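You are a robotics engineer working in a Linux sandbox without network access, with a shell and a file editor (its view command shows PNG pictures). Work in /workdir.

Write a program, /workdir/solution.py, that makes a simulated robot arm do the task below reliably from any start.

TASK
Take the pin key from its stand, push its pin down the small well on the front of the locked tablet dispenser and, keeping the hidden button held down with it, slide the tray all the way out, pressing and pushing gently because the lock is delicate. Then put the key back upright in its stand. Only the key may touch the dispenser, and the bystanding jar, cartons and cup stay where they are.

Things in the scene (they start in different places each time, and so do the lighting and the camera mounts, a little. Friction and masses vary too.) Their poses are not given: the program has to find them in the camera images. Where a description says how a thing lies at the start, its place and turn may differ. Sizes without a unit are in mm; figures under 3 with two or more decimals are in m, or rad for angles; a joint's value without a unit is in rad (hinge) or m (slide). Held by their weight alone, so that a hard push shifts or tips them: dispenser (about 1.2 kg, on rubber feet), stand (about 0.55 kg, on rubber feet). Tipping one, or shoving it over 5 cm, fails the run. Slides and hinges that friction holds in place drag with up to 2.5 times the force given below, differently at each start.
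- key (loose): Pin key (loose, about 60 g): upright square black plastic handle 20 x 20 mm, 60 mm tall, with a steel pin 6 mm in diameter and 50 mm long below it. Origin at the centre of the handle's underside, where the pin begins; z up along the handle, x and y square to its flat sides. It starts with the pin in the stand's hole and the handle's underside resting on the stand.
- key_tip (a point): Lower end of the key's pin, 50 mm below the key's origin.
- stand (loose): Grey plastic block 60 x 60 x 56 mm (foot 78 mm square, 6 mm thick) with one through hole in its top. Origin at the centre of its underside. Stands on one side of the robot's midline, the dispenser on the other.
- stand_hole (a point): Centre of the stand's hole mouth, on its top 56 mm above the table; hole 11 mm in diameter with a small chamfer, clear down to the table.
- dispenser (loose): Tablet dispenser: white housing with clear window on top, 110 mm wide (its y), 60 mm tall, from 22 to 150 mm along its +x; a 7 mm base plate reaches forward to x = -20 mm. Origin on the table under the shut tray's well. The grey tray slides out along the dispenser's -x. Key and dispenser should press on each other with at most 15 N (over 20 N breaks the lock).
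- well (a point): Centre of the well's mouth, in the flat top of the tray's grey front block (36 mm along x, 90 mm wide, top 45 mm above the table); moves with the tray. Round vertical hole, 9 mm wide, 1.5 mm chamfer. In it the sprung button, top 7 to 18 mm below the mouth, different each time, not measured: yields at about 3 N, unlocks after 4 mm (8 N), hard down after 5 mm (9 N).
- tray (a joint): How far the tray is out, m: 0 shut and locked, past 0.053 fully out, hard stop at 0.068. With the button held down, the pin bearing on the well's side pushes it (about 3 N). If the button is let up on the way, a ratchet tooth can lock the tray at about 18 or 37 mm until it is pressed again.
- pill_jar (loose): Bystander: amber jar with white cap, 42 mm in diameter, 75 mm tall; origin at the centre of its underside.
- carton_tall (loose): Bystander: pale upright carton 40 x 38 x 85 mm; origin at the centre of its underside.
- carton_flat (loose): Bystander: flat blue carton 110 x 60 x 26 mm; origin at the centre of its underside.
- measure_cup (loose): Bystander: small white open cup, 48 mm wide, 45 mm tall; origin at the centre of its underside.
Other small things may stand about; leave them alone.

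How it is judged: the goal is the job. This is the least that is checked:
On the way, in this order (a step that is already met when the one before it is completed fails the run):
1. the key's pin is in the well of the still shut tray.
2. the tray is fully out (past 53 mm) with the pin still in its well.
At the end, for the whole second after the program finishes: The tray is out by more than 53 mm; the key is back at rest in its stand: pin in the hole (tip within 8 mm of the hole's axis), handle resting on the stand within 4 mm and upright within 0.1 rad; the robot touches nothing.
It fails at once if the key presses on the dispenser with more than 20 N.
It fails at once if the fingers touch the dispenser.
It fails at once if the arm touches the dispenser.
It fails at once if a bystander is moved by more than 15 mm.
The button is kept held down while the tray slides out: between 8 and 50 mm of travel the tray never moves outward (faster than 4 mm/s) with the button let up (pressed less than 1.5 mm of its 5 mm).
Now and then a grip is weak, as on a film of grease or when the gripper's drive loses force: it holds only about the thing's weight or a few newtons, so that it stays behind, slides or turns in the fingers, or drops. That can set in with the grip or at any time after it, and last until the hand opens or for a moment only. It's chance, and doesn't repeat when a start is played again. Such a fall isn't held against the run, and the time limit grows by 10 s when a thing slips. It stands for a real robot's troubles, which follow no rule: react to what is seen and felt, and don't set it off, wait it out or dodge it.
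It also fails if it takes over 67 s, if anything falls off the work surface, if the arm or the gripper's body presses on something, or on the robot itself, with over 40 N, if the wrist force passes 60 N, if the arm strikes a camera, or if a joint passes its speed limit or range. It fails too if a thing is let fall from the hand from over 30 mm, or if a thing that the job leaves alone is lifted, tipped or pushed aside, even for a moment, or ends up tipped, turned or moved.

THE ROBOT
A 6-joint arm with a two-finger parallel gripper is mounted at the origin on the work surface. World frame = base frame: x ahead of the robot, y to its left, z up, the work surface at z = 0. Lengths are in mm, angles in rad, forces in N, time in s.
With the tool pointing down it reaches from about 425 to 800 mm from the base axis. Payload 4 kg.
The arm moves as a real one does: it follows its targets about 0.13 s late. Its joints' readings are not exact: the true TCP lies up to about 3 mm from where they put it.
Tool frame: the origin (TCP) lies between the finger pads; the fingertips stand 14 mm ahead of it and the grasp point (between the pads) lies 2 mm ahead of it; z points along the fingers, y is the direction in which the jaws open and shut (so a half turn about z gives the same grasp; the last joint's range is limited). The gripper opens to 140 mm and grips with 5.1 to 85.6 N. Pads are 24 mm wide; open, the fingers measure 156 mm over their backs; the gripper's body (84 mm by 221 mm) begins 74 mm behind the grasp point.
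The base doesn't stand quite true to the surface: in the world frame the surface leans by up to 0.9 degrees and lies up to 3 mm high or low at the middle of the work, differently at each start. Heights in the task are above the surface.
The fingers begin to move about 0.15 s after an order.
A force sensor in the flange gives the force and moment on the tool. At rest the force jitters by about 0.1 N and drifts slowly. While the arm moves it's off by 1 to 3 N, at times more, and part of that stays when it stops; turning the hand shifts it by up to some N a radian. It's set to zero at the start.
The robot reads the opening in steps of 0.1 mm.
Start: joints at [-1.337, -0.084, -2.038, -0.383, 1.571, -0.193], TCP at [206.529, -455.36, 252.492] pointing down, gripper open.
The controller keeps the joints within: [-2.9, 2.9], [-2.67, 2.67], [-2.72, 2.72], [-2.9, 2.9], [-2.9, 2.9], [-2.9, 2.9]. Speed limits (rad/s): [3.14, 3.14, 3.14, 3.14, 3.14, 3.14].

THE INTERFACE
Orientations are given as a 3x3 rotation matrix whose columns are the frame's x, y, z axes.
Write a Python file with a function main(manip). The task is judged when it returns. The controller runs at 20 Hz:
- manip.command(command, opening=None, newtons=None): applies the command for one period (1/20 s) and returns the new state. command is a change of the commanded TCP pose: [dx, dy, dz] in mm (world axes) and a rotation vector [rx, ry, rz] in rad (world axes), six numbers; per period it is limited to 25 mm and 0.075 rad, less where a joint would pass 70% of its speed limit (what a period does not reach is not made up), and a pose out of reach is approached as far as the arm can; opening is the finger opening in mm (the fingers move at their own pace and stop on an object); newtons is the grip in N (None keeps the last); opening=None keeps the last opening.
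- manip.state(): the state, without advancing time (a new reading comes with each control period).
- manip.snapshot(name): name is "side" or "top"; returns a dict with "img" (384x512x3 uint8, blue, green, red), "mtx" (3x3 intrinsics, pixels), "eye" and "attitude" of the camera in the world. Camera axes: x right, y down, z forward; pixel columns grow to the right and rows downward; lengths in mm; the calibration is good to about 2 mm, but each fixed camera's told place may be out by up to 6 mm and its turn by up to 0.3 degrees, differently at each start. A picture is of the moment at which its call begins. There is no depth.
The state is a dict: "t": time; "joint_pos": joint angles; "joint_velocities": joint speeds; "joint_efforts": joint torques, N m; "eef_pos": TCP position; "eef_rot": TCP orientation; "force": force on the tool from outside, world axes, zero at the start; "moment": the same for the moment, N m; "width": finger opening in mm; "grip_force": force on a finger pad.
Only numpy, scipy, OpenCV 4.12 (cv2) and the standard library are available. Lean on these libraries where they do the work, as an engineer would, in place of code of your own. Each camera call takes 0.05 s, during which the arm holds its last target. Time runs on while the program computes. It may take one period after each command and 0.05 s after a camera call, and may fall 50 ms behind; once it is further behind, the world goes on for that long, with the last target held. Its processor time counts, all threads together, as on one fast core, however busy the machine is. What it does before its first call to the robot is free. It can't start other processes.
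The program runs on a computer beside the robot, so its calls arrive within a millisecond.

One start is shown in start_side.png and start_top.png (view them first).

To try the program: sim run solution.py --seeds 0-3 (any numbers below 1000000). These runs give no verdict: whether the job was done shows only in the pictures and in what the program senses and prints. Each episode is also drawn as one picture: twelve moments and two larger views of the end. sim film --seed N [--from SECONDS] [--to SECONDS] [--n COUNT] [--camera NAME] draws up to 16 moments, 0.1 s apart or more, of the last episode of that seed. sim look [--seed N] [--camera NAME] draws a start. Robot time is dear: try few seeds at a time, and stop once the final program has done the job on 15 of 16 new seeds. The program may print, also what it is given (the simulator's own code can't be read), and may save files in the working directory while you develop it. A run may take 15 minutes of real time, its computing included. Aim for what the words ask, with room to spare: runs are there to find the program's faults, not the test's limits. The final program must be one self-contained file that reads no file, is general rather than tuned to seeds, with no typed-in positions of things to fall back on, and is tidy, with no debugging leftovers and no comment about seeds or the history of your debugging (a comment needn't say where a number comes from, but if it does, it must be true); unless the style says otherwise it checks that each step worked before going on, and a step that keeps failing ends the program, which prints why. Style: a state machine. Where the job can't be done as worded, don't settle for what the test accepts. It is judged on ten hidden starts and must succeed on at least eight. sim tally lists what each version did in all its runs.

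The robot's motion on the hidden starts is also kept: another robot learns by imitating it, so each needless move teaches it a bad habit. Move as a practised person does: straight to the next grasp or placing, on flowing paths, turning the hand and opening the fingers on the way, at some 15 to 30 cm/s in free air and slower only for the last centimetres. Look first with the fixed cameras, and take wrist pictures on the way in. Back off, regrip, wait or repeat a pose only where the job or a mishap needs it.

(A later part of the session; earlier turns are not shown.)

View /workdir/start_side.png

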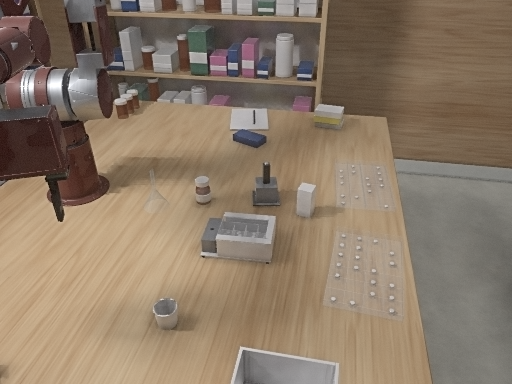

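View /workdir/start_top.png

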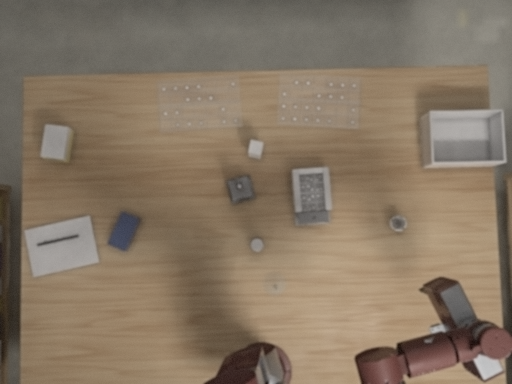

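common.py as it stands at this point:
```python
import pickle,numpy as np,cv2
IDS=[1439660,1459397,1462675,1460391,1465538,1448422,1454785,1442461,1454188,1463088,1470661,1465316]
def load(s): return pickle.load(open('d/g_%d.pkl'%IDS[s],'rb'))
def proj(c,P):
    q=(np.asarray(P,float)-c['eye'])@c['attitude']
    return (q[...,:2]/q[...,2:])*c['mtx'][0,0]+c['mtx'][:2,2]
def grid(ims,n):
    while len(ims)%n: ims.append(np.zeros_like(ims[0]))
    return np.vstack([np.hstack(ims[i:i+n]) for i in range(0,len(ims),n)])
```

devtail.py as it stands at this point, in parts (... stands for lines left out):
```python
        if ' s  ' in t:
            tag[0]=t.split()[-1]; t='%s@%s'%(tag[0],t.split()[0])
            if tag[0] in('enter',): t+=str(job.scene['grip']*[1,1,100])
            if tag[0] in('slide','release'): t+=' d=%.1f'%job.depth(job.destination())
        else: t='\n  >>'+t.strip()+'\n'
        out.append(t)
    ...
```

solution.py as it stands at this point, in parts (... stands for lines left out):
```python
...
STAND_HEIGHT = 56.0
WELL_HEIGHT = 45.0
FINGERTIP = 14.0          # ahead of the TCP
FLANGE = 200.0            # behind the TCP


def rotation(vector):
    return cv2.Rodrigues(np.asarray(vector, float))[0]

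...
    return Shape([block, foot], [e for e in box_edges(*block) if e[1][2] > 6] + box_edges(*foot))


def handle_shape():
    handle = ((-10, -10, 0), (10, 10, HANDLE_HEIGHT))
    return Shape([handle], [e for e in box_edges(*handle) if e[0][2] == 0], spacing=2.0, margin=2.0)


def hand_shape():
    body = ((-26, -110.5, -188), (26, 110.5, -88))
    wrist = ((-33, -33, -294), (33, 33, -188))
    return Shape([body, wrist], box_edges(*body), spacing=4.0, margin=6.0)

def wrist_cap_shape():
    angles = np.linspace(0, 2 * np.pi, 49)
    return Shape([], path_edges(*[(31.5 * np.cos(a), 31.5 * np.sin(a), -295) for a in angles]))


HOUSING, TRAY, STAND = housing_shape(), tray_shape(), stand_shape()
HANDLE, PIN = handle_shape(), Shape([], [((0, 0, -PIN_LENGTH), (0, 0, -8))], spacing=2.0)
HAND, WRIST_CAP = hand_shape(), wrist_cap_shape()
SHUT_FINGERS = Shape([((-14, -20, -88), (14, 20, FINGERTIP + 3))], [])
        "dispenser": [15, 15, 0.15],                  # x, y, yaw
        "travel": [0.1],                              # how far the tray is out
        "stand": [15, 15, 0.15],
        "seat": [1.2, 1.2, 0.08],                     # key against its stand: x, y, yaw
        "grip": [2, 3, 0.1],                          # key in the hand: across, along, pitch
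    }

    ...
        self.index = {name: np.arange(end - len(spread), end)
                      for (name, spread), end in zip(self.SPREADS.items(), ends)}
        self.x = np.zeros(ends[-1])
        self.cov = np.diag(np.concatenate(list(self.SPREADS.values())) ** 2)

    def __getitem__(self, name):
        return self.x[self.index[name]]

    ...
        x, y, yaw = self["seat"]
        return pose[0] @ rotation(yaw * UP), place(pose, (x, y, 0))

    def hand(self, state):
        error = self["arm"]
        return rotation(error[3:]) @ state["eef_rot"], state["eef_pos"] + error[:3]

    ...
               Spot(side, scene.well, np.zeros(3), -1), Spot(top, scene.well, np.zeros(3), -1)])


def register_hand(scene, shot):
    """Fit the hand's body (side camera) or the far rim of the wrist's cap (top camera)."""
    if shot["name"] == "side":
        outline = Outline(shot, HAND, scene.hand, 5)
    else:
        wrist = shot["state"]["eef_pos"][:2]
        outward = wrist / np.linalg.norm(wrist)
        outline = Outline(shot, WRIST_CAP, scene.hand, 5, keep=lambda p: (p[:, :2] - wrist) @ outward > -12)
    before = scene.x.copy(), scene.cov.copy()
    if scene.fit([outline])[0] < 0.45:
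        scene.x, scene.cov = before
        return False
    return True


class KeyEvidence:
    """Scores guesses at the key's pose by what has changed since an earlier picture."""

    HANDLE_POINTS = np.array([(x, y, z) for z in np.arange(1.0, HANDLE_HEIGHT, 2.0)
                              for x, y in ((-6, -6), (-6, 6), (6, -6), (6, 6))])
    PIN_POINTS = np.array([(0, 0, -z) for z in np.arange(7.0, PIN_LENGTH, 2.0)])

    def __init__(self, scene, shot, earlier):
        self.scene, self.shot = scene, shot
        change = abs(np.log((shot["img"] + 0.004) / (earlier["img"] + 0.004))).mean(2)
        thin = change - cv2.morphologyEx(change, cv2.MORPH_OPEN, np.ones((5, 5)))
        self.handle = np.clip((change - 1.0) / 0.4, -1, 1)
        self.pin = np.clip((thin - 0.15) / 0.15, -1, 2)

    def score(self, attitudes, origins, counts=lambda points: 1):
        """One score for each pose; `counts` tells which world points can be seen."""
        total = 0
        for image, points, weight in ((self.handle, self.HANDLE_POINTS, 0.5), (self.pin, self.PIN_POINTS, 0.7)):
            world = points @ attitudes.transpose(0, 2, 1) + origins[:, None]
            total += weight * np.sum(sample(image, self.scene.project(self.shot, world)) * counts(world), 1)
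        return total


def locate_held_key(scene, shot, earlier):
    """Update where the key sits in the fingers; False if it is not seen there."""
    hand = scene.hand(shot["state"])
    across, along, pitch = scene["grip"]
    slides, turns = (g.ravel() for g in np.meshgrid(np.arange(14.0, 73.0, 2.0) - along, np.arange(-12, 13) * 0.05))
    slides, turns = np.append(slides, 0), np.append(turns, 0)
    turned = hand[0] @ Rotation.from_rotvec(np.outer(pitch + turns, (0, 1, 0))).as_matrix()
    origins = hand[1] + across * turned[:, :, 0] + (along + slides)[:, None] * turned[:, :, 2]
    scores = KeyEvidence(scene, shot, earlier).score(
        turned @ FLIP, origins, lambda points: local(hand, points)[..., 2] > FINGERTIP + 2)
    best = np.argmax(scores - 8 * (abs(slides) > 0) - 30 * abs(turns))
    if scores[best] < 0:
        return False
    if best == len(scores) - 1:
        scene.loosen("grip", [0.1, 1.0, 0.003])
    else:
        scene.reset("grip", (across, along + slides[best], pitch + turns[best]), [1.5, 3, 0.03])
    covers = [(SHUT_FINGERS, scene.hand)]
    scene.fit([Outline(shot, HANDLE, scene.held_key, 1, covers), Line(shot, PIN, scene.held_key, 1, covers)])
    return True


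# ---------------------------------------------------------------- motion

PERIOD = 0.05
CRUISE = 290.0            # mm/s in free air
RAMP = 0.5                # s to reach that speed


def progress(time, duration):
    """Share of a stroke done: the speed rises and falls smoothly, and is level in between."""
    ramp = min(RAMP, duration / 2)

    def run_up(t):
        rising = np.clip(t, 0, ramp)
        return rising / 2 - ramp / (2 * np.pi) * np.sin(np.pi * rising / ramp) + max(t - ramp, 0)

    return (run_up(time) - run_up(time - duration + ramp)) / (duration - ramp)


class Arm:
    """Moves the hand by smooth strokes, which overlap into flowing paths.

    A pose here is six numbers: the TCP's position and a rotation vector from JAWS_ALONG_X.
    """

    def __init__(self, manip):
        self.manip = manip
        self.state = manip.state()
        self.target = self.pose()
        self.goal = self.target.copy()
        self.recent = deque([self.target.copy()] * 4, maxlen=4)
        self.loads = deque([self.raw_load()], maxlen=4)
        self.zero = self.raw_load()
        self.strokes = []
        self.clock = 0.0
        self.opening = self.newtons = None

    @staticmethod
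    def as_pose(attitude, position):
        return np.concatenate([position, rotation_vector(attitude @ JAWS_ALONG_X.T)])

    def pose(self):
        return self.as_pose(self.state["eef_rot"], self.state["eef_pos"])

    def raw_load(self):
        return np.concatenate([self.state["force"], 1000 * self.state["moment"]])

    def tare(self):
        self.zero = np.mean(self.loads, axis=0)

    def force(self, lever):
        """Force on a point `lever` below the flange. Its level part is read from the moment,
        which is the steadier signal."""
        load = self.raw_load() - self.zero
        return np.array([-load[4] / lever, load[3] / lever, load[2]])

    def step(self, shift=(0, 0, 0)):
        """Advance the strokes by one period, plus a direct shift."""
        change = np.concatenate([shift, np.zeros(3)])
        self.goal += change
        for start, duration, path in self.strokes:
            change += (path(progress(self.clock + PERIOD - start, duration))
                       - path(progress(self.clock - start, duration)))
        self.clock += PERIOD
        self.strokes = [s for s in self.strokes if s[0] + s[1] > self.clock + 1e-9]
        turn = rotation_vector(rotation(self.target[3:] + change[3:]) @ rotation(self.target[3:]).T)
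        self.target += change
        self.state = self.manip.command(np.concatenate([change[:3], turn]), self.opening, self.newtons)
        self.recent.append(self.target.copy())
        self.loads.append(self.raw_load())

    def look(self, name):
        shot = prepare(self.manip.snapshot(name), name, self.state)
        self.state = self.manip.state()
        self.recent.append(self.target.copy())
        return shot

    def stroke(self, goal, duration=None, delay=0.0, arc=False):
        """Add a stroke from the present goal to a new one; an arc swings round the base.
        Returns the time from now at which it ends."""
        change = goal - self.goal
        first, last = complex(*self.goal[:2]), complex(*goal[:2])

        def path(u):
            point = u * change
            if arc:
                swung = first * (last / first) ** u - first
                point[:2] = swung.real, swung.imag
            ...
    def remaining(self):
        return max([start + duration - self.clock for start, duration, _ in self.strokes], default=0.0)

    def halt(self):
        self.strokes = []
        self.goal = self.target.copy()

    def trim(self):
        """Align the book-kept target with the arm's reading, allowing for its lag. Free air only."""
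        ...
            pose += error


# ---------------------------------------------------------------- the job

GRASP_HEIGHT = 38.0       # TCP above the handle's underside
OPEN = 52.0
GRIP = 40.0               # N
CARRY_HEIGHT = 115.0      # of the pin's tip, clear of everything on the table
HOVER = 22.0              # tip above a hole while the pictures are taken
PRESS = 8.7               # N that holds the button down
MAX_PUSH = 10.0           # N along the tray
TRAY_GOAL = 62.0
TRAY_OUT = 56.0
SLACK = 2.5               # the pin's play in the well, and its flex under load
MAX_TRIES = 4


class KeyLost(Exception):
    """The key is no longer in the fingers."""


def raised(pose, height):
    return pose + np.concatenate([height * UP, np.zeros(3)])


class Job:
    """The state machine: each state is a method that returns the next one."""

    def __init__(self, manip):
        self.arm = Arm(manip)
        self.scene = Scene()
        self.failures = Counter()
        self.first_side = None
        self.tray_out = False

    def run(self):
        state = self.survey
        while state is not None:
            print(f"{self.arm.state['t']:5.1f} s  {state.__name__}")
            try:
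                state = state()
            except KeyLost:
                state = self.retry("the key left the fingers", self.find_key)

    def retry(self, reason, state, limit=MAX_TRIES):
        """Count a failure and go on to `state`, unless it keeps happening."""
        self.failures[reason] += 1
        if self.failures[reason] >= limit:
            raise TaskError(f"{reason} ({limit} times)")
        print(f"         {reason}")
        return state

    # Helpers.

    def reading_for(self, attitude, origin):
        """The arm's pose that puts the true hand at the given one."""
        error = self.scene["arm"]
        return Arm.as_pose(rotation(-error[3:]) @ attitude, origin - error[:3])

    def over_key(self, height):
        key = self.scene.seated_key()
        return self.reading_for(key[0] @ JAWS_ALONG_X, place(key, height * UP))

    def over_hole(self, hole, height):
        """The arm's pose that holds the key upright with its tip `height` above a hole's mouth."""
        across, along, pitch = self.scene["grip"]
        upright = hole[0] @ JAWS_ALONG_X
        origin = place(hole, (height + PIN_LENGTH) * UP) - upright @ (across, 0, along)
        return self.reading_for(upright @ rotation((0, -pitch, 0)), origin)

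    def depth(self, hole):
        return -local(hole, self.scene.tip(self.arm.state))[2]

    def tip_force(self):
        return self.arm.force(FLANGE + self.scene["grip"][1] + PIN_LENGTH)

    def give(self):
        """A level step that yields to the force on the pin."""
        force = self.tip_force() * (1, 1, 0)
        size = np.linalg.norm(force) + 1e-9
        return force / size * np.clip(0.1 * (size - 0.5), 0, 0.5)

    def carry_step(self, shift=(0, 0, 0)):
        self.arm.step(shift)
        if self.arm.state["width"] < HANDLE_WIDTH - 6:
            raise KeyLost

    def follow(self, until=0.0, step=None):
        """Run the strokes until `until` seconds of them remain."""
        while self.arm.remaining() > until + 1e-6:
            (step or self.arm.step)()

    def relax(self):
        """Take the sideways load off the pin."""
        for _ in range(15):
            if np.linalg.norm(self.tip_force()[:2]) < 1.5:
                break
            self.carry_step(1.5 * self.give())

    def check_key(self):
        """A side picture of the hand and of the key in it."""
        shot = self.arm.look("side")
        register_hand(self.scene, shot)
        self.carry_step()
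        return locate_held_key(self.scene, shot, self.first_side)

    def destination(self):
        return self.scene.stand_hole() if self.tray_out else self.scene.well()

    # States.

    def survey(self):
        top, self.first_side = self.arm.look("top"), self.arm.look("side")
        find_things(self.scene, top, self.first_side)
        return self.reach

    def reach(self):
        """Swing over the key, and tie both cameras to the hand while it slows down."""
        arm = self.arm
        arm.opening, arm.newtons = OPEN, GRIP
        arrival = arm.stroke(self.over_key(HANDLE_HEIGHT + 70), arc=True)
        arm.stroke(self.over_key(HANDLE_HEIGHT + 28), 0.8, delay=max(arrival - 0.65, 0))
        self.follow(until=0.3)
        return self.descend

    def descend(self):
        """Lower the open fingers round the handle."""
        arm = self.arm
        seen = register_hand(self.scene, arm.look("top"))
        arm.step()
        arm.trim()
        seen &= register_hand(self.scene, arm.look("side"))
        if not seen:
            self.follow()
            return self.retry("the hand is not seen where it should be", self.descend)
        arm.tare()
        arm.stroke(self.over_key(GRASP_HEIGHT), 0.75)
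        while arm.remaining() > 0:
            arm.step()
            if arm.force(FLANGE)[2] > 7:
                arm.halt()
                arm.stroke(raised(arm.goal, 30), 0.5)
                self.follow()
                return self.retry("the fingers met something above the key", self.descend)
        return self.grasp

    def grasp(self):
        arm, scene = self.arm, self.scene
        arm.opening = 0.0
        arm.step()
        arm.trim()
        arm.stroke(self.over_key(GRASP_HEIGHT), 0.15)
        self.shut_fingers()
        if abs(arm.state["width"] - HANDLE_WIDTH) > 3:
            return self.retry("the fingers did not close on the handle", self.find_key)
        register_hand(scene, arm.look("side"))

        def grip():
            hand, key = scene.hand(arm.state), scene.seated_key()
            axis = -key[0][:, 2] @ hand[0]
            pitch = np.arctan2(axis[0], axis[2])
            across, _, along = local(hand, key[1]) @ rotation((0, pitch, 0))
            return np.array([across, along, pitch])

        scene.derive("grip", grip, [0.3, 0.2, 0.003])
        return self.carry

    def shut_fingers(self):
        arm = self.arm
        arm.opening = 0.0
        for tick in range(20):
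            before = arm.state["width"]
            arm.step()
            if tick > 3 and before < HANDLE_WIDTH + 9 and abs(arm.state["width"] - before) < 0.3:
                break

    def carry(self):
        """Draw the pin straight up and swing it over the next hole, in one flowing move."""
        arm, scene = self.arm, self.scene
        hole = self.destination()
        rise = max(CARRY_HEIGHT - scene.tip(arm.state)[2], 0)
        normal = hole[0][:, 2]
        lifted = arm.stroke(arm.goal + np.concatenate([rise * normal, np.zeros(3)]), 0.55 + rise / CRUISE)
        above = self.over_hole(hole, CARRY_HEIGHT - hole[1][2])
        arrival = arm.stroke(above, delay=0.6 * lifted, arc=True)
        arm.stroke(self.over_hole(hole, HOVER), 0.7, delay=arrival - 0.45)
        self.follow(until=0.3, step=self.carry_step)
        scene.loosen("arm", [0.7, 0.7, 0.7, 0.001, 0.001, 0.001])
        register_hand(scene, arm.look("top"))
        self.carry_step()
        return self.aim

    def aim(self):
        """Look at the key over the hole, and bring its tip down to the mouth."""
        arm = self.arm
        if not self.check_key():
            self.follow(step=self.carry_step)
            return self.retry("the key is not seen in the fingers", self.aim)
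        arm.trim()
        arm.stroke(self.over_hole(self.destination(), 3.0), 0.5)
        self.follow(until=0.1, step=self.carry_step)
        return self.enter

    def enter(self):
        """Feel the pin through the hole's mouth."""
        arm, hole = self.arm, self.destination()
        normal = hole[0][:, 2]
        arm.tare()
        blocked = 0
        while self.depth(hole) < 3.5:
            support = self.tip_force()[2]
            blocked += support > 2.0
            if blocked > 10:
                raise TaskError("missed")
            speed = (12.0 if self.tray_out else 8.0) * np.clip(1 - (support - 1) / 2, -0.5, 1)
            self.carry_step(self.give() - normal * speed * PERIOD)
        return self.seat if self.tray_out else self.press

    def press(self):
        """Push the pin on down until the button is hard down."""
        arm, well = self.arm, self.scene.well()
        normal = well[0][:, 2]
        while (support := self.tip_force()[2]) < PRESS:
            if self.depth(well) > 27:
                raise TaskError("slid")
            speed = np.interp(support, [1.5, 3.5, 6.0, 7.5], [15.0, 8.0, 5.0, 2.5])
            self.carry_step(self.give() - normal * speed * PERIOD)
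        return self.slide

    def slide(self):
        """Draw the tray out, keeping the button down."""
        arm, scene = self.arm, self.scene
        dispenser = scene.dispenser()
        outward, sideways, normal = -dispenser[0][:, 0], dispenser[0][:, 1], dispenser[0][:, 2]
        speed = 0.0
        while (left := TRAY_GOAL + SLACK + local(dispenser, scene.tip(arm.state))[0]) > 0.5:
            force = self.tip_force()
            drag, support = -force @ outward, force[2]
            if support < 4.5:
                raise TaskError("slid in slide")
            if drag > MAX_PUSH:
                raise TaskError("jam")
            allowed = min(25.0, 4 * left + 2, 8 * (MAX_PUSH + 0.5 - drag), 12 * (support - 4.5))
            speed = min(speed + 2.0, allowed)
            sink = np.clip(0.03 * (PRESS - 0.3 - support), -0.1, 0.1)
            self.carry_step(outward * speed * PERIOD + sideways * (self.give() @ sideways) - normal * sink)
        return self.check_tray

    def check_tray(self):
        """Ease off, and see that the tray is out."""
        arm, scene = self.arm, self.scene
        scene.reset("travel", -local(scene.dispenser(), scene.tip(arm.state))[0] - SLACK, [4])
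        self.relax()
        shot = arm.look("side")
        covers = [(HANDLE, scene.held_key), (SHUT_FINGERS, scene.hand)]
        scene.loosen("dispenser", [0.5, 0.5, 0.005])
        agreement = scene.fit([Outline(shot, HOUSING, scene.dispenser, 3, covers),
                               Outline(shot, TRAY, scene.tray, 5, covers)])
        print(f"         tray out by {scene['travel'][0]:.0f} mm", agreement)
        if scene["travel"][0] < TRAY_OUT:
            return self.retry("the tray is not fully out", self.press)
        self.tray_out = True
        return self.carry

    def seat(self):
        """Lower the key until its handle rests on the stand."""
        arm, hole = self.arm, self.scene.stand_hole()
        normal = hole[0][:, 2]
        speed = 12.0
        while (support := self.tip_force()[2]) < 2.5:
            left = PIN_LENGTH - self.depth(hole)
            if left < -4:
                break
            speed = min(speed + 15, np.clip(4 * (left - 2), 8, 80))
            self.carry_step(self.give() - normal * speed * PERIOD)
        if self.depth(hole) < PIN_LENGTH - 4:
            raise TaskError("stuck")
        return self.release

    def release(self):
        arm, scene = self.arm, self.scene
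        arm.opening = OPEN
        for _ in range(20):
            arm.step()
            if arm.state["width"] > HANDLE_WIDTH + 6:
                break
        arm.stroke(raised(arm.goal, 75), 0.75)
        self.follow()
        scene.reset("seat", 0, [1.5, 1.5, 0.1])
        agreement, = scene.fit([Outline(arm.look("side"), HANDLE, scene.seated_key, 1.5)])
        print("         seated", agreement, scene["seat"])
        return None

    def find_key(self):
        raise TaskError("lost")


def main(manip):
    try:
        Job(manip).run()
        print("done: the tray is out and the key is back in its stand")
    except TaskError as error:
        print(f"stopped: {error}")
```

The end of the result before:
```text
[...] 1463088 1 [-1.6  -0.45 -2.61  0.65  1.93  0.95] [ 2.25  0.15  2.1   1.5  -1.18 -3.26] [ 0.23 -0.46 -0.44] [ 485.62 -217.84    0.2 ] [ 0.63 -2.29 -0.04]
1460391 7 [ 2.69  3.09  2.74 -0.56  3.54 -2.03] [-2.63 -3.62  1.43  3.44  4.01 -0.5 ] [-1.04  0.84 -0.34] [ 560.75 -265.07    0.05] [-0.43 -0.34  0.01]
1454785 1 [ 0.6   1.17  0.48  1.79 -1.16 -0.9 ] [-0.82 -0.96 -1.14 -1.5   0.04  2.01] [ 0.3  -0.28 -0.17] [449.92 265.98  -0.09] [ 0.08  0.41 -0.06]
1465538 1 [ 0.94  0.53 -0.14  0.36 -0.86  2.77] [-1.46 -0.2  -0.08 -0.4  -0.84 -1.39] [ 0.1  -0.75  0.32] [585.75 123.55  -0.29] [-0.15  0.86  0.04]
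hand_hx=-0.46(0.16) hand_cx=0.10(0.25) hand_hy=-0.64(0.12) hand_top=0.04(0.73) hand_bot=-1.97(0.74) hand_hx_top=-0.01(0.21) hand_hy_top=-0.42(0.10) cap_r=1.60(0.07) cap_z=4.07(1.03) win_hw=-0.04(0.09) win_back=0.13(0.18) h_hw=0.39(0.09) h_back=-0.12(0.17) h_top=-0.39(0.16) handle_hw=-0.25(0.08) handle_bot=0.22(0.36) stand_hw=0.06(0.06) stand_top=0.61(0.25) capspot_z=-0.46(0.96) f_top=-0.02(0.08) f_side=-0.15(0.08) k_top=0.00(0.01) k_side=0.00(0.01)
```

```bash
cd /workdir; python3 - <<'E'
s=open('solution.py').read()
def rep(a,b):
    global s
    assert s.count(a)==1,(s.count(a),a); s=s.replace(a,b)
def between(a,b,new):
    global s
    i=s.index(a); j=s.index(b,i) if b else len(s); s=s[:i]+new+s[j:]
rep("body = ((-26, -110.5, -188), (26, 110.5, -88))","body = ((-25.6, -109.7, -187.5), (25.6, 109.7, -89.5))")
rep("handle = ((-10, -10, 0), (10, 10, HANDLE_HEIGHT))","handle = ((-9.8, -9.8, 0), (9.8, 9.8, HANDLE_HEIGHT))")
rep('''"seat": [1.2, 1.2, 0.08],                     # key against its stand: x, y, yaw
''','''"seat": [1.2, 1.2, 0.12],                     # key against its stand: x, y, yaw
        "stray": [4, 4, 1, 0.05, 0.05, 0.05],         # key out of its stand: tip, small turn
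''')
rep('''        self.cov = np.diag(np.concatenate(list(self.SPREADS.values())) ** 2)
''','''        self.cov = np.diag(np.concatenate(list(self.SPREADS.values())) ** 2)
        self.stray_attitude = np.eye(3)
''')
rep('''    def hand(self, state):
''','''    def stray_key(self, _=None):
        attitude = self.stray_attitude @ rotation(self["stray"][3:])
        return attitude, self["stray"][:3] + PIN_LENGTH * attitude[:, 2]

    def hand(self, state):
''')
between("def register_hand","# ---------------------------------------------------------------- motion",'''def register_hand(scene, shot):
    """Fit the hand's body (side camera) or the rim of the wrist's cap (top camera)."""
    if shot["name"] == "side":
        outline = Outline(shot, HAND, scene.hand, 5)
    else:
        cap = place(scene.hand(shot["state"]), (0, 0, -WRIST_CAP_BACK))[:2]
        aside = cap - scene.eye(shot)[:2]

        def free_rim(points):
            """Not towards the forearm, nor where the wrist's side shows below the cap."""
            spokes = (points[:, :2] - cap) / WRIST_CAP_RADIUS
            return (spokes @ cap > -0.5 * np.linalg.norm(cap)) & (spokes @ aside > -40)

        outline = Outline(shot, WRIST_CAP, scene.hand, 5, keep=free_rim)
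    before = scene.x.copy(), scene.cov.copy()
    if scene.fit([outline])[0] < 0.45:
        scene.x, scene.cov = before
        return False
    return True


def key_scores(scene, shot, attitudes, origins, in_view=lambda points: 1):
    """How well a picture shows the key at each of many poses: above zero if it is there.

    Counts the flanks of a dark handle and the thin line of the pin, wherever `in_view`.
    """
    image = np.sqrt(shot["img"])
    axes = attitudes[:, :, 2]
    rays = origins - scene.eye(shot)
    across = np.cross(axes, rays)
    across /= np.linalg.norm(across, axis=1, keepdims=True)
    normals = scene.project(shot, origins + across) - scene.project(shot, origins)
    scale = np.linalg.norm(normals, axis=1)
    normals /= scale[:, None]
    half_width = 9.8 * scale * abs(np.einsum("ni,nij->nj", across, attitudes))[:, :2].sum(1)

    def profiles(heights, offsets):
        points = origins[:, None] + heights[:, None] * axes[:, None]
        pixels = scene.project(shot, points)
        return in_view(points), [sample(image, pixels + (o * normals.T).T[:, None]) for o in offsets]

    def strength(change, full):
        return np.minimum(np.linalg.norm(change, axis=2) / full, 1)

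    inner, outer = half_width - 1.3, half_width + 1.3
    seen, (left, left_in, right_in, right) = profiles(np.arange(1.0, HANDLE_HEIGHT, 2.0),
                                                      (-outer, -inner, inner, outer))
    dark = np.maximum(left_in, right_in).mean(2) < 0.45
    flanks = dark * np.minimum(strength(np.maximum(left - left_in, 0), 0.12),
                               strength(np.maximum(right - right_in, 0), 0.12))
    score = np.sum(seen * (flanks - 0.4), 1)
    seen, (left, middle, right) = profiles(-np.arange(7.0, PIN_LENGTH, 2.0), (-2.5, 0, 2.5))
    ridge = np.where((middle - left) * (middle - right) > 0,
                     np.minimum(abs(middle - left), abs(middle - right)), 0)
    return score + np.sum(seen * (strength(ridge, 0.08) - 0.3), 1)


def locate_held_key(scene, shot, floor=-np.inf):
    """See whether the key has slid or turned in the fingers, and follow it if so.

    What is below the height `floor` counts as hidden. Returns whether the key has moved.
    """
    hand = scene.hand(shot["state"])
    across, along, pitch = scene["grip"]
    slides, turns = (grid.ravel() for grid in np.meshgrid(np.arange(-14, 18) * 2.0, np.arange(-12, 13) * 0.04))
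    turned = hand[0] @ Rotation.from_rotvec(np.outer(pitch + turns, (0, 1, 0))).as_matrix()
    origins = hand[1] + across * turned[:, :, 0] + (along + slides)[:, None] * turned[:, :, 2]

    def in_view(points):
        x, _, z = np.moveaxis(local(hand, points), -1, 0)
        return ((z > FINGERTIP + 3) | (abs(x) > 18)) & (points[..., 2] > floor)

    scores = key_scores(scene, shot, turned @ FLIP, origins, in_view)
    unmoved = scores[(abs(slides) <= 2) & (turns == 0)].max()
    scores -= 20 * abs(turns)
    best = np.argmax(scores)
    if scores[best] < unmoved + 2.0:
        return False
    scene.reset("grip", (across, along + slides[best], pitch + turns[best]), [1.0, 3.0, 0.03])
    covers = [(SHUT_FINGERS, scene.hand)]
    scene.fit([Outline(shot, HANDLE, scene.held_key, 1, covers),
               Line(shot, PIN, scene.held_key, 1, covers, lambda points: points[:, 2] > floor)])
    return True


def key_is_seated(scene, side):
    """Whether the side picture shows the key at rest in its stand; if so, refine its place."""
    hole = scene.stand_hole()
    x, y, yaw = (grid.ravel() for grid in np.meshgrid([-2, 0, 2], [0], [-0.3, 0, 0.3]))
    attitudes = hole[0] @ Rotation.from_rotvec(np.outer(yaw, UP)).as_matrix()
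    origins = place(hole, np.column_stack([x, y, 0 * x]))
    scores = key_scores(scene, side, attitudes, origins, lambda points: points[..., 2] > hole[1][2])
    if scores.max() < 8:
        return False
    scene.reset("seat", 0, [1.5, 1.5, 0.15])
    return scene.fit([Outline(side, HANDLE, scene.seated_key, 1.5)])[0] > 0.5


def key_is_in_well(scene, side, depth):
    """Look for the key left leaning in the well, its tip `depth` below the mouth."""
    well = scene.well()
    tilts = np.mgrid[-15:16, -15:16, 0:1].reshape(3, -1).T * 0.03
    attitudes = well[0] @ Rotation.from_rotvec(tilts).as_matrix()
    pivot = place(well, -depth / 2 * UP)
    origins = pivot + (PIN_LENGTH - depth / 2) * attitudes[:, :, 2]
    scores = key_scores(scene, side, attitudes, origins, lambda points: points[..., 2] > well[1][2])
    best = np.argmax(scores)
    if scores[best] < 10:
        return False
    scene.stray_attitude = attitudes[best]
    tip = origins[best] - PIN_LENGTH * attitudes[best, :, 2]
    scene.reset("stray", (*tip, 0, 0, 0), [0.7, 0.7, 1.5, 0.05, 0.05, 0.15])
    scene.fit([Outline(side, HANDLE, scene.stray_key, 1), Spot(side, scene.stray_key, HANDLE_HEIGHT * UP, 1)])
    return True


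def key_is_on_table(scene, top, side, first_top):
    """Look for the key lying on the table: a dark bar that was not there at first."""
    half = HANDLE_WIDTH / 2
    darkening = TableMap(scene, first_top, half).brightness - TableMap(scene, top, half).brightness
    darkening = cv2.morphologyEx(darkening, cv2.MORPH_TOPHAT, np.ones((15, 15)))
    _, _, stats, centres = cv2.connectedComponentsWithStats((darkening > 0.45).astype(np.uint8))
    areas = stats[:, cv2.CC_STAT_AREA] * TableMap.CELL ** 2
    dx, dy, headings = np.mgrid[-3:4:3, -3:4:3, 0:2 * np.pi:0.07].reshape(3, -1)
    lying = Rotation.from_euler("yz", [(np.pi / 2, heading) for heading in headings]).as_matrix()
    best_score = 22
    for centre in centres[(areas > 500) & (areas < 2600)]:
        x, y = TableMap.CORNER + TableMap.CELL * centre[::-1]
        table = scene.on_table(x, y, 0)
        attitudes = table[0] @ lying
        origins = place(table, np.column_stack([dx, dy, half + 0 * dx])) - HANDLE_HEIGHT / 2 * attitudes[:, :, 2]
        scores = sum(key_scores(scene, shot, attitudes, origins) for shot in (top, side))
        if scores.max() > best_score:
            best_score, best = scores.max(), np.argmax(scores)
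            scene.stray_attitude = attitudes[best]
            tip = origins[best] - PIN_LENGTH * attitudes[best, :, 2]
            scene.reset("stray", (*tip, 0, 0, 0), [5, 5, 0.7, 0.1, 0.005, 0.005])
    if best_score == 22:
        return False
    scene.fit([kind(shot, shape, scene.stray_key, 1.5)
               for shot in (top, side) for kind, shape in ((Outline, WHOLE_HANDLE), (Line, PIN))])
    return True


''')
rep('''def handle_shape():
    handle = ((-9.8, -9.8, 0), (9.8, 9.8, HANDLE_HEIGHT))
    return Shape([handle], [e for e in box_edges(*handle) if e[0][2] == 0], spacing=2.0, margin=2.0)
''','''def handle_shape(with_top):
    handle = ((-9.8, -9.8, 0), (9.8, 9.8, HANDLE_HEIGHT))
    edges = [e for e in box_edges(*handle) if with_top or e[0][2] == 0]
    return Shape([handle], edges, spacing=2.0, margin=2.0)
''')
rep('''    return Shape([], path_edges(*[(31.5 * np.cos(a), 31.5 * np.sin(a), -295) for a in angles]))
''','''    rim = [(WRIST_CAP_RADIUS * np.cos(a), WRIST_CAP_RADIUS * np.sin(a), -WRIST_CAP_BACK) for a in angles]
    return Shape([], path_edges(*rim))
''')
rep('''HANDLE, PIN = handle_shape(), Shape(''','''HANDLE, WHOLE_HANDLE = handle_shape(with_top=False), handle_shape(with_top=True)
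PIN = Shape(''')
rep('''FLANGE = 200.0            # behind the TCP
''','''FLANGE = 200.0            # behind the TCP
WRIST_CAP_BACK = 295.0    # behind the TCP
WRIST_CAP_RADIUS = 31.5
''')
between("    def force(self, lever):","    def step(self",'''    def force(self, point):
        """The force on the tool if it acts at `point`. Its level part is read from the moment,
        which is the steadier signal."""
        _, _, upward, moment_x, moment_y, _ = self.raw_load() - self.zero
        x, y, z = point - (self.state["eef_pos"] - FLANGE * self.state["eef_rot"][:, 2])
        return np.array([(moment_y + x * upward) / z, (y * upward - moment_x) / z, upward])

''')
rep('''    def halt(self):
        self.strokes = []
        self.goal = self.target.copy()
''','''    def halt(self, braking=0.0):
        """Drop the strokes: at once, or slowing down over `braking` seconds."""
        speed = self.recent[-1] - self.recent[-2]
        self.strokes = []
        self.goal = self.target.copy()
        for share in np.linspace(1, 0, round(braking / PERIOD) + 1)[1:]:
            self.step(share * speed[:3])
''')
between("# ---------------------------------------------------------------- the job",None,'''# ---------------------------------------------------------------- the job

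GRASP_HEIGHT = 38.0       # TCP above the handle's underside
OPEN = 52.0
GRIP = 40.0               # N
CARRY_HEIGHT = 115.0      # of the pin's tip, clear of everything on the table
HOVER = 22.0              # tip above a hole as the swing ends
FEEL_SPEED = 9.0          # mm/s where the pin may meet something hard
PRESS = 8.4               # N that holds the button down
LET_UP = 4.5              # N below which the button is coming up
MAX_PUSH = 10.5           # N along the tray
TRAY_GOAL = 62.0
TRAY_OUT = 56.0
SLACK = 1.5               # the pin's play in the well
MAX_TRIES = 4


class KeyLost(Exception):
    """The key is no longer in the fingers."""


def shifted(pose, shift):
    return pose + np.concatenate([shift, np.zeros(3)])


class Job:
    """The state machine: each state is a method that returns the next one.

    survey, reach, descend, grasp, carry, aim, enter, press, slide, check_tray,
    then carry, aim, enter, seat, release. After a mishap also regrip or find_key.
    """

    def __init__(self, manip):
        self.arm = Arm(manip)
        self.scene = Scene()
        self.failures = Counter()
        self.first_top = None
        self.key = self.scene.seated_key    # where the key is while it is not held
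        self.grip_pitch = 0.0               # with which it is to be taken
        self.grip_width = HANDLE_WIDTH
        self.unsure = False                 # whether it has moved in the fingers
        self.to_stand = False               # whether it is on its way to the stand
        self.button_depth = 12.5
        self.press_force = PRESS
        self.tray_out = False

    def run(self):
        state = self.survey
        while state is not None:
            print(f"{self.arm.state['t']:5.1f} s  {state.__name__}")
            try:
                state = state()
            except KeyLost:
                self.arm.halt(braking=0.3)
                state = self.retry("the key left the fingers", self.find_key)

    def retry(self, reason, state):
        """Count a failure and go on to `state`, unless it keeps happening."""
        self.failures[reason] += 1
        if self.failures[reason] >= MAX_TRIES:
            raise TaskError(f"{reason} ({MAX_TRIES} times)")
        print(f"         {reason}")
        return state

    # Helpers.

    def reading_for(self, attitude, origin):
        """The arm's pose that puts the true hand at the given one."""
        error = self.scene["arm"]
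        return Arm.as_pose(rotation(-error[3:]) @ attitude, origin - error[:3])

    def at_key(self, back=0.0):
        """The arm's pose for the grasp, or `back` short of it."""
        key = self.key()
        attitude = key[0] @ JAWS_ALONG_X @ rotation((0, -self.grip_pitch, 0))
        point = place(key, GRASP_HEIGHT * UP)
        point[2] = max(point[2], self.scene.on_table(*point[:2], 0)[1][2] + FINGERTIP + 7)
        return self.reading_for(attitude, point - back * attitude[:, 2])

    def hole(self):
        return self.scene.stand_hole() if self.to_stand else self.scene.well()

    def over_hole(self, height):
        """The arm's pose that holds the key upright with its tip `height` above the hole."""
        hole = self.hole()
        across, along, pitch = self.scene["grip"]
        upright = hole[0] @ JAWS_ALONG_X
        origin = place(hole, (height + PIN_LENGTH) * UP) - upright @ (across, 0, along)
        return self.reading_for(upright @ rotation((0, -pitch, 0)), origin)

    def tip_offset(self):
        """The pin's tip in the frame of the hole."""
        return local(self.hole(), self.scene.tip(self.arm.state))

    def depth(self):
        return -self.tip_offset()[2]

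    def tip_force(self):
        return self.arm.force(self.scene.tip(self.arm.state))

    def give(self, gain=0.1):
        """A level step that yields to the force on the pin."""
        force = self.tip_force() * (1, 1, 0)
        size = np.linalg.norm(force) + 1e-9
        return force / size * gain * np.clip(size - 0.4, 0, 5)

    def carry_step(self, shift=(0, 0, 0)):
        self.arm.step(shift)
        if self.arm.state["width"] < HANDLE_WIDTH - 6:
            raise KeyLost

    def sink(self, speed, sideways=(0, 0, 0)):
        """One period of lowering the pin, yielding to the hole's wall."""
        self.carry_step(self.give() + sideways - self.hole()[0][:, 2] * speed * PERIOD)

    def follow(self, until=0.0, step=None):
        """Run the strokes until `until` seconds of them remain."""
        while self.arm.remaining() > until + 1e-6:
            (step or self.arm.step)()

    def relax(self):
        """Take the sideways load off the pin."""
        for _ in range(15):
            if np.linalg.norm(self.tip_force()[:2]) < 3.0:
                break
            self.carry_step(self.give(0.22))

    def shut_fingers(self):
        """Close on the handle; False if it is not between the fingers."""
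        arm = self.arm
        arm.opening = 0.0
        for tick in range(20):
            before = arm.state["width"]
            arm.step()
            if tick > 3 and abs(arm.state["width"] - before) < 0.3:
                break
        self.grip_width = arm.state["width"]
        return HANDLE_WIDTH - 2 < self.grip_width < HANDLE_WIDTH * 1.45

    def grip_is_giving(self):
        state = self.arm.state
        return state["grip_force"] < GRIP / 4 or state["width"] > self.grip_width + 1.5

    def see_held_key(self, floor=-np.inf):
        """Take a side picture of the hand, and check the key's place in it."""
        shot = self.arm.look("side")
        register_hand(self.scene, shot)
        self.carry_step()
        if locate_held_key(self.scene, shot, floor):
            print("         the key has moved in the fingers")
            self.unsure = True

    def note_travel(self):
        """The tray is where the pin has pushed it."""
        pushed = -local(self.scene.dispenser(), self.scene.tip(self.arm.state))[0] - SLACK
        if pushed > self.scene["travel"][0]:
            self.scene.reset("travel", pushed, [2.0])

    # States.

    def survey(self):
        self.first_top = self.arm.look("top")
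        find_things(self.scene, self.first_top, self.arm.look("side"))
        return self.reach

    def reach(self):
        """Swing over the key, turning the hand and setting the fingers on the way."""
        arm = self.arm
        arm.opening, arm.newtons = OPEN, GRIP
        near = self.at_key(back=50)
        arrival = arm.stroke(shifted(near, max(CARRY_HEIGHT + 65 - near[2], 0) * UP), arc=True)
        arm.stroke(near, 0.8, delay=max(arrival - (0.4 if self.grip_pitch else 0.65), 0))
        self.follow(until=0.3)
        return self.descend

    def descend(self):
        """Tie both cameras to the hand, then lower the open fingers round the handle."""
        arm = self.arm
        if not self.grip_pitch:
            register_hand(self.scene, arm.look("top"))
            arm.step()
        arm.trim()
        if not register_hand(self.scene, arm.look("side")):
            self.follow()
            return self.retry("the hand is not seen where it should be", self.descend)
        arm.tare()
        arm.stroke(self.at_key(), 0.75)
        while arm.remaining() > 0:
            arm.step()
            if arm.force(arm.state["eef_pos"])[2] > 7:
                arm.halt()
                return self.retry("the fingers met something on the way down", self.find_key)
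        return self.grasp

    def grasp(self):
        arm, scene = self.arm, self.scene
        arm.opening = 0.0
        arm.step()
        arm.trim()
        arm.stroke(self.at_key(), 0.15)
        if not self.shut_fingers():
            return self.retry("the fingers did not close on the handle", self.find_key)

        def grip():
            hand, key = scene.hand(arm.state), self.key()
            axis = -key[0][:, 2] @ hand[0]
            pitch = np.arctan2(axis[0], axis[2])
            across, _, along = local(hand, key[1]) @ rotation((0, pitch, 0))
            return np.array([across, along, pitch])

        scene.derive("grip", grip, [0.3, 0.2, 0.003])
        self.unsure = self.key != scene.seated_key
        self.to_stand = self.tray_out or self.grip_pitch != 0
        return self.carry

    def carry(self):
        """Draw the pin out and swing it over the next hole, in one flowing move."""
        arm, scene = self.arm, self.scene
        above = self.over_hole(CARRY_HEIGHT - self.hole()[1][2])
        axis = scene.held_key(arm.state)[0][:, 2]
        rise = max(above[2] - arm.goal[2], 0) * (axis / axis[2] if axis[2] > 0.8 else UP)
        lifted = arm.stroke(shifted(arm.goal, rise), 0.55 + rise[2] / CRUISE)
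        arrival = arm.stroke(above, delay=0.6 * lifted, arc=True)
        arm.stroke(self.over_hole(HOVER), 0.7, delay=arrival - 0.45)
        self.follow(until=0.3, step=self.carry_step)
        scene.loosen("arm", [0.7, 0.7, 0.7, 0.001, 0.001, 0.001])
        if not self.grip_pitch:
            register_hand(scene, arm.look("top"))
            self.carry_step()
        return self.aim

    def aim(self):
        """Look at the key over the hole, and bring its tip down to the mouth."""
        arm = self.arm
        expected = self.scene["grip"][1]
        self.see_held_key()
        arm.trim()
        clearance = 3.0
        if self.unsure:
            arm.halt()
            clearance = 8.0 + max(expected - self.scene["grip"][1], 0)
        arm.stroke(self.over_hole(clearance), 0.5)
        self.follow(until=0.1, step=self.carry_step)
        return self.enter

    def enter(self):
        """Feel the pin through the hole's mouth; if it lands beside it, stroke it in."""
        arm, scene = self.arm, self.scene
        attitude = self.hole()[0]
        arm.tare()
        surface, sweep = None, 0.0
        deadline = arm.clock + 12
        while self.depth() < (5.0 if surface is None else surface + 3.0):
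            support = self.tip_force()[2]
            if surface is None and support > 2.0:
                surface = self.depth()
            sideways = np.zeros(3)
            if surface is None and self.depth() < 0 and not arm.strokes:
                sideways = -0.15 * attitude @ (self.tip_offset() * (1, 1, 0))
            elif surface is not None and support > 1.2 and self.depth() < surface + 0.6:
                sweep, sideways = self.spiral(sweep)
            if arm.clock > deadline:
                arm.stroke(shifted(arm.goal, HOVER * UP), 0.5)
                self.follow(step=self.carry_step)
                self.unsure = True
                return self.retry("the pin does not find the hole", self.aim)
            self.sink(FEEL_SPEED if support < 1.0 else 0.8 * (3.0 - support), sideways)
        if surface is not None:
            print("         the pin touched the rim on its way in")
        if surface is not None or self.unsure:
            scene.loosen("grip", [1.0, 0.0, 0.01])
            scene.constrain(lambda: self.tip_offset()[:2], 1.0)
        return self.seat if self.to_stand else self.press

    @staticmethod
    def spiral(angle):
        """The next angle and step of a widening search, longest in y, where the cameras see least."""
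        def point(a):
            return np.array([0.45 * np.cos(a), 0.9 * np.sin(a), 0]) * a

        after = angle + 0.6 / np.linalg.norm(point(angle + 1e-3) - point(angle)) * 1e-3
        return after, point(after) - point(angle)

    def press(self):
        """Push the pin on down until the button is hard down."""
        touch, strongest = None, 0.0
        while True:
            support, depth = self.tip_force()[2], self.depth()
            strongest = max(strongest, support)
            if touch is None and support > 1.8:
                touch = depth
            pressed = 0.0 if touch is None else depth - touch
            if support > self.press_force + (0.0 if pressed > 4.0 else 1.2):
                self.button_depth = depth - 5
                return self.slide
            no_button = touch is None and depth > 21
            if no_button or pressed > 7.5 or support < strongest - 3 or self.grip_is_giving():
                return self.retry("the key slips as it presses", self.regrip)
            self.sink(np.interp(support, [1.5, 3.5, 6.0, 7.5], [15.0, 9.0, 6.0, 3.0]))

    def slide(self):
        """Draw the tray out, keeping the button down."""
        arm, scene = self.arm, self.scene
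        inward, sideways, normal = scene.dispenser()[0].T
        start, hold = self.tip_offset()[0] - scene["travel"][0], self.depth() + 0.3
        speed, deadline = 0.0, arm.clock + 12
        while True:
            self.note_travel()
            left = TRAY_GOAL - scene["travel"][0]
            force = self.tip_force()
            drag, support = force @ inward, force[2]
            if left < 0.5 or (drag > MAX_PUSH and scene["travel"][0] > TRAY_OUT):
                return self.check_tray
            if support < LET_UP or self.depth() > hold + 2.5 or self.grip_is_giving():
                self.carry_step(inward * min(speed * 0.15 + 1, 4))
                return self.retry("the key slips as the tray slides", self.regrip)
            if drag > MAX_PUSH or arm.clock > deadline:
                self.relax()
                self.press_force = min(self.press_force + 0.8, 10.5)
                return self.retry("the tray is locked", self.press)
            moved = start - self.tip_offset()[0] + scene["travel"][0]
            speed = min(speed + 2.0, 7.0 if moved < 3 else 25.0, 4 * left + 2,
                        8 * (MAX_PUSH + 0.5 - drag), 10 * (support - LET_UP))
            lower = 0.04 * (self.press_force - support) + 0.15 * (hold - self.depth())
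            self.carry_step(-inward * speed * PERIOD + sideways * (self.give() @ sideways)
                            - normal * np.clip(lower, -0.15, 0.15))

    def check_tray(self):
        """Ease off, and see that the tray is out."""
        scene = self.scene
        self.relax()
        shot = self.arm.look("side")
        covers = [(HANDLE, scene.held_key), (SHUT_FINGERS, scene.hand)]
        scene.loosen("dispenser", [0.5, 0.5, 0.005])
        scene.loosen("travel", [4.0])
        _, agreement = scene.fit([Outline(shot, HOUSING, scene.dispenser, 3, covers),
                                  Outline(shot, TRAY, scene.tray, 5, covers)])
        print(f"         the tray is seen {scene['travel'][0]:.0f} mm out")
        if agreement < 0.4 or scene["travel"][0] < TRAY_OUT:
            scene.loosen("grip", [2.0, 0.0, 0.02])
            return self.retry("the tray is not seen fully out", self.regrip)
        self.tray_out = self.to_stand = True
        return self.carry

    def seat(self):
        """Lower the key until its handle rests on the stand."""
        speed = FEEL_SPEED
        while self.tip_force()[2] < 2.5 and (left := PIN_LENGTH - self.depth()) > -4:
            margin = 8.0 if self.unsure else 2.0
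            speed = min(speed + 15, np.clip(4 * (left - margin), FEEL_SPEED, 80))
            self.sink(speed)
        if abs(self.depth() - PIN_LENGTH) > 3.5:
            self.see_held_key(floor=self.hole()[1][2])
            if self.depth() < PIN_LENGTH - 6:
                self.arm.stroke(shifted(self.arm.goal, 3 * UP), 0.2)
                self.follow(step=self.carry_step)
                self.relax()
                return self.retry("the key does not go right down in its stand", self.seat)
        return self.release

    def release(self):
        """Let go, rise clear, and see that the key stands."""
        arm = self.arm
        arm.opening = OPEN
        for _ in range(20):
            arm.step()
            if arm.state["width"] > self.grip_width + 4:
                break
        arm.stroke(shifted(arm.goal, 70 * UP), 0.75)
        self.follow()
        if not key_is_seated(self.scene, arm.look("side")):
            return self.retry("the key is not seen in its stand", self.find_key)
        self.key, self.grip_pitch = self.scene.seated_key, 0.0
        return None if self.tray_out else self.reach

    def regrip(self):
        """Take a fresh hold of the key where it stands in the well."""
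        arm, scene = self.arm, self.scene
        self.relax()
        for _ in range(25):
            if self.tip_force()[2] < 3.5:
                break
            self.sink(-8.0)
        arm.opening = self.grip_width + 8
        for _ in range(3):
            arm.step()
        if not self.shut_fingers():
            raise KeyLost
        self.see_held_key(floor=scene.well()[1][2])
        scene.loosen("grip", [0.5, 0.0, 0.02])
        scene.constrain(lambda: self.tip_offset()[:2], 1.5)
        self.unsure = True
        if scene["grip"][1] < FINGERTIP + 8 or abs(scene["grip"][2]) > 0.12:
            self.to_stand = True
            return self.retry("the key sits badly in the fingers", self.carry)
        return self.press

    def find_key(self):
        """Rise clear and look for the key: in its stand, in the well, or on the table."""
        arm, scene = self.arm, self.scene
        arm.opening = OPEN
        level = np.concatenate([arm.goal[:2], [max(arm.goal[2], CARRY_HEIGHT + 70)], [0, 0, arm.goal[5]]])
        arm.stroke(level, 0.9)
        self.follow()
        side = arm.look("side")
        self.key, self.grip_pitch = scene.stray_key, 0.0
        if key_is_seated(scene, side):
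            self.key = scene.seated_key
            return None if self.tray_out else self.reach
        if key_is_in_well(scene, side, self.button_depth):
            return self.reach
        for swing in (-0.6, 1.2):
            turn = rotation(swing * UP)
            arm.stroke(np.concatenate([turn @ arm.goal[:3], arm.goal[3:] + swing * UP]), arc=True)
            self.follow()
            if key_is_on_table(scene, arm.look("top"), arm.look("side"), self.first_top):
                return self.plan_pickup
        raise TaskError("the key is nowhere to be seen")

    def plan_pickup(self):
        """Take the lying key at a slant, so that the hand can stand it in its stand."""
        scene = self.scene
        point = place(scene.stray_key(), GRASP_HEIGHT * UP)
        x, y, _ = local(scene.dispenser(), point)
        if -45 - scene["travel"][0] < x < 175 and abs(y) < 80:
            raise TaskError("the key lies too near the dispenser for the fingers")
        options = []
        for sign in (1, -1):
            attitude = scene.stray_key()[0] @ rotation(sign * np.pi / 2 * UP)
            for pitch in (np.pi / 3, -np.pi / 3):
                hand = attitude @ JAWS_ALONG_X @ rotation((0, -pitch, 0))
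                if hand[2, 2] < -0.5:
                    options.append((np.linalg.norm(Arm.as_pose(hand, point)[3:]), pitch, attitude))
        _, self.grip_pitch, scene.stray_attitude = min(options, key=lambda option: option[0])
        scene.reset("stray", (*scene["stray"][:3], 0, 0, 0), [1.5, 1.5, 0.7, 0.01, 0.01, 0.01])
        return self.reach


def main(manip):
    try:
        Job(manip).run()
        print("done: the tray is out and the key is back in its stand")
    except TaskError as error:
        print(f"stopped: {error}")
''')
open('solution.py','w').write(s)
E
sed -i 's/job.depth(job.destination())/job.depth()/' devtail.py
cat > vk2.py <<'E'
from common import *
import solution as S,sys,time,glob
np.set_printoptions(precision=2,suppress=True,linewidth=170)
ks=S.key_scores
def spy(*a):
    r=ks(*a); spy.r=r.copy(); return r
S.key_scores=spy
for f in sorted(glob.glob('d/r_*.pkl')):
  log,sh=pickle.load(open(f,'rb'))
  for tag,n,s,k,x,cov in sh:
    if n=='side' and tag in('aim',):
      sc=S.Scene()
      if len(x)<len(sc.x): sc.x[:31]=x[:31]; sc.x[-3:]=x[-3:]; sc.cov[:31,:31]=cov[:31,:31]
      else: sc.x=x.copy(); sc.cov=cov.copy()
      p=S.prepare(k,n,s); S.register_hand(sc,p); x0=sc.x.copy(); c0=sc.cov.copy(); g=sc['grip']
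      t=time.process_time(); ok=S.locate_held_key(sc,p); t=time.process_time()-t
      R=spy.r.reshape(25,32); R2=R-20*abs(np.arange(-12,13)*.04)[:,None]; b=np.unravel_index(R2.argmax(),R.shape)
      out='%s %s g%s t%.3f nominal %.1f best %.1f at slide %d turn %.2f |'%(f[4:-4],ok,g,t,R[12,13:16].max(),R2.max(),(b[1]-14)*2,(b[0]-12)*.04)
      for d in (-14,-6,6,12):
        sc.x=x0.copy();sc.cov=c0.copy(); sc.x[-2]+=d; ok=S.locate_held_key(sc,p); out+=' %d:%s%.1f,%.2f'%(d,'' if ok else 'MISS',sc['grip'][1]-g[1],sc['grip'][2]-g[2])
      print(out)
E
export OMP_NUM_THREADS=1 OPENBLAS_NUM_THREADS=1; python3 vk2.py; python3 cal.py | tail -14
```

```text
1439660 True g[-0.32 38.13 -0.  ] t0.012 nominal 9.5 best 13.4 at slide -10 turn 0.04 | -14:-3.2,0.03 -6:-3.2,0.03 6:-3.2,0.03 12:-3.2,0.03
1439660 True g[ 0.5  36.22  0.  ] t0.012 nominal 7.2 best 10.4 at slide 32 turn 0.00 | -14:12.1,0.01 -6:33.8,0.02 6:MISS6.0,0.00 12:34.3,0.01
1459397 False g[ 0.56 39.17  0.  ] t0.006 nominal 21.4 best 22.2 at slide 6 turn 0.00 | -14:0.9,-0.01 -6:0.9,-0.01 6:MISS6.0,0.00 12:MISS12.0,0.00
1460391 False g[ 1.18 38.38  0.  ] t0.006 nominal 17.8 best 18.6 at slide -6 turn 0.00 | -14:-3.7,0.03 -6:MISS-6.0,0.00 6:-3.7,0.03 12:-3.7,0.03
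1460391 False g[ 2.49 36.53 -0.  ] t0.006 nominal 14.0 best 15.1 at slide -8 turn 0.00 | -14:MISS-14.0,0.00 -6:MISS-6.0,0.00 6:MISS6.0,0.00 12:-0.4,0.00
1462675 False g[ 0.26 37.7   0.  ] t0.006 nominal 20.8 best 20.8 at slide -2 turn 0.00 | -14:-2.6,0.01 -6:MISS-6.0,0.00 6:-2.6,0.01 12:-2.6,0.01
1462675 False g[ 0.46 35.67  0.  ] t0.006 nominal 21.4 best 21.4 at slide 2 turn 0.00 | -14:0.6,0.01 -6:0.6,0.01 6:MISS6.0,0.00 12:0.6,0.01
hand_hx=-0.08(0.16) hand_cx=0.09(0.25) hand_hy=0.16(0.12) hand_top=-0.45(0.73) hand_bot=-0.47(0.74) hand_hx_top=0.00(0.21) hand_hy_top=-0.46(0.10) cap_r=1.06(0.09) cap_z=2.86(1.04) win_hw=-0.05(0.09) win_back=0.09(0.18) h_hw=0.38(0.09) h_back=-0.15(0.17) h_top=-0.39(0.16) handle_hw=-0.06(0.09) handle_bot=0.25(0.36) stand_hw=0.04(0.06) stand_top=0.62(0.25) capspot_z=-0.48(0.96) f_top=0.00(0.08) f_side=-0.14(0.08) k_top=0.00(0.01) k_side=0.00(0.01)
1459397 9 [ 3.15 -4.74  3.16 -4.58  0.02 -2.65] [-2.21 -0.86  1.6   1.75  1.97  0.61] [-1.32 -1.28 -0.17] [ 518.77 -302.33    0.31] [-0.17  0.2  -0.04]
1448422 1 [ 0.32 -1.26 -1.34 -1.4  -0.63  2.04] [-0.35  0.99 -0.04 -2.13  0.71 -2.14] [0.61 0.06 1.27] [ 420.45 -152.85   -0.15] [-0.28 -0.54 -0.01]
1442461 1 [-0.79 -0.02  1.39 -0.38  0.39  1.87] [ 0.65 -0.2  -1.62 -2.26  0.36 -2.5 ] [0.1  0.27 0.51] [ 562.71 -104.83   -0.19] [-0.49  0.46 -0.05]
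1439660 10 [-3.53 -2.7   3.07 -0.17  1.99  2.24] [-3.21  1.28 -0.02 -1.43  0.11 -1.94] [ 2.68 -0.73  0.78] [527.83 188.18  -0.34] [ 0.56  1.34 -0.01]
1465316 1 [ 0.83  0.99  0.48  1.71 -1.24 -0.28] [-1.06 -1.09  1.13 -0.4   1.59  1.66] [-0.72  0.4   0.25] [435.8  155.24  -0.33] [0.15 0.72 0.03]
1454188 1 [ 0.12  0.95 -2.21  0.28  0.05  1.2 ] [-0.25 -0.6   2.21  2.35 -0.36 -0.88] [-0.   -0.55  0.24] [425.85 336.39   0.2 ] [ 0.83  0.41 -0.06]
1462675 7 [-2.12 -1.41  0.72 -0.65  4.21 -1.79] [-4.03 -4.42  1.32 -1.72  6.89 -3.52] [-0.72 -0.05  1.17] [553.21 252.21  -0.29] [-0.14  0.95 -0.04]
1470661 1 [ 0.17  0.73 -0.1   0.98 -0.03  0.99] [-0.2  -0.61 -2.34 -3.23 -0.8  -0.83] [ 1.08 -0.21  0.39] [567.99 204.89  -0.25] [0.51 0.86 0.01]
1463088 1 [-1.6  -0.47 -2.58  0.59  1.96  0.86] [ 2.24  0.17  2.04  1.45 -1.2  -3.16] [ 0.24 -0.45 -0.42] [ 485.59 -217.91    0.2 ] [ 0.75 -2.16 -0.08]
1460391 7 [ 1.87  2.43  0.45 -0.21  2.86 -1.97] [-2.66 -3.6   0.98  3.8   4.29 -0.57] [-0.96  0.79 -0.24] [ 560.56 -264.74    0.05] [-0.42 -0.41  0.01]
1454785 1 [ 0.59  1.08  0.58  1.69 -1.15 -0.98] [-0.81 -0.87 -1.17 -1.54  0.03  2.06] [ 0.26 -0.28 -0.14] [449.95 265.76  -0.09] [ 0.09  0.4  -0.11]
1465538 1 [ 0.93  0.51 -0.11  0.34 -0.86  2.8 ] [-1.46 -0.17 -0.12 -0.42 -0.83 -1.42] [ 0.1  -0.74  0.32] [585.78 123.47  -0.29] [-0.15  0.9   0.04]
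hand_hx=-0.07(0.16) hand_cx=0.09(0.25) hand_hy=0.15(0.12) hand_top=-0.44(0.73) hand_bot=-0.46(0.74) hand_hx_top=-0.01(0.21) hand_hy_top=-0.46(0.10) cap_r=1.07(0.09) cap_z=2.86(1.04) win_hw=-0.05(0.09) win_back=0.09(0.18) h_hw=0.38(0.10) h_back=-0.14(0.17) h_top=-0.40(0.16) handle_hw=-0.04(0.09) handle_bot=0.26(0.36) stand_hw=0.05(0.06) stand_top=0.61(0.25) capspot_z=-0.47(0.96) f_top=0.00(0.08) f_side=-0.14(0.08) k_top=0.00(0.01) k_side=0.00(0.01)
```

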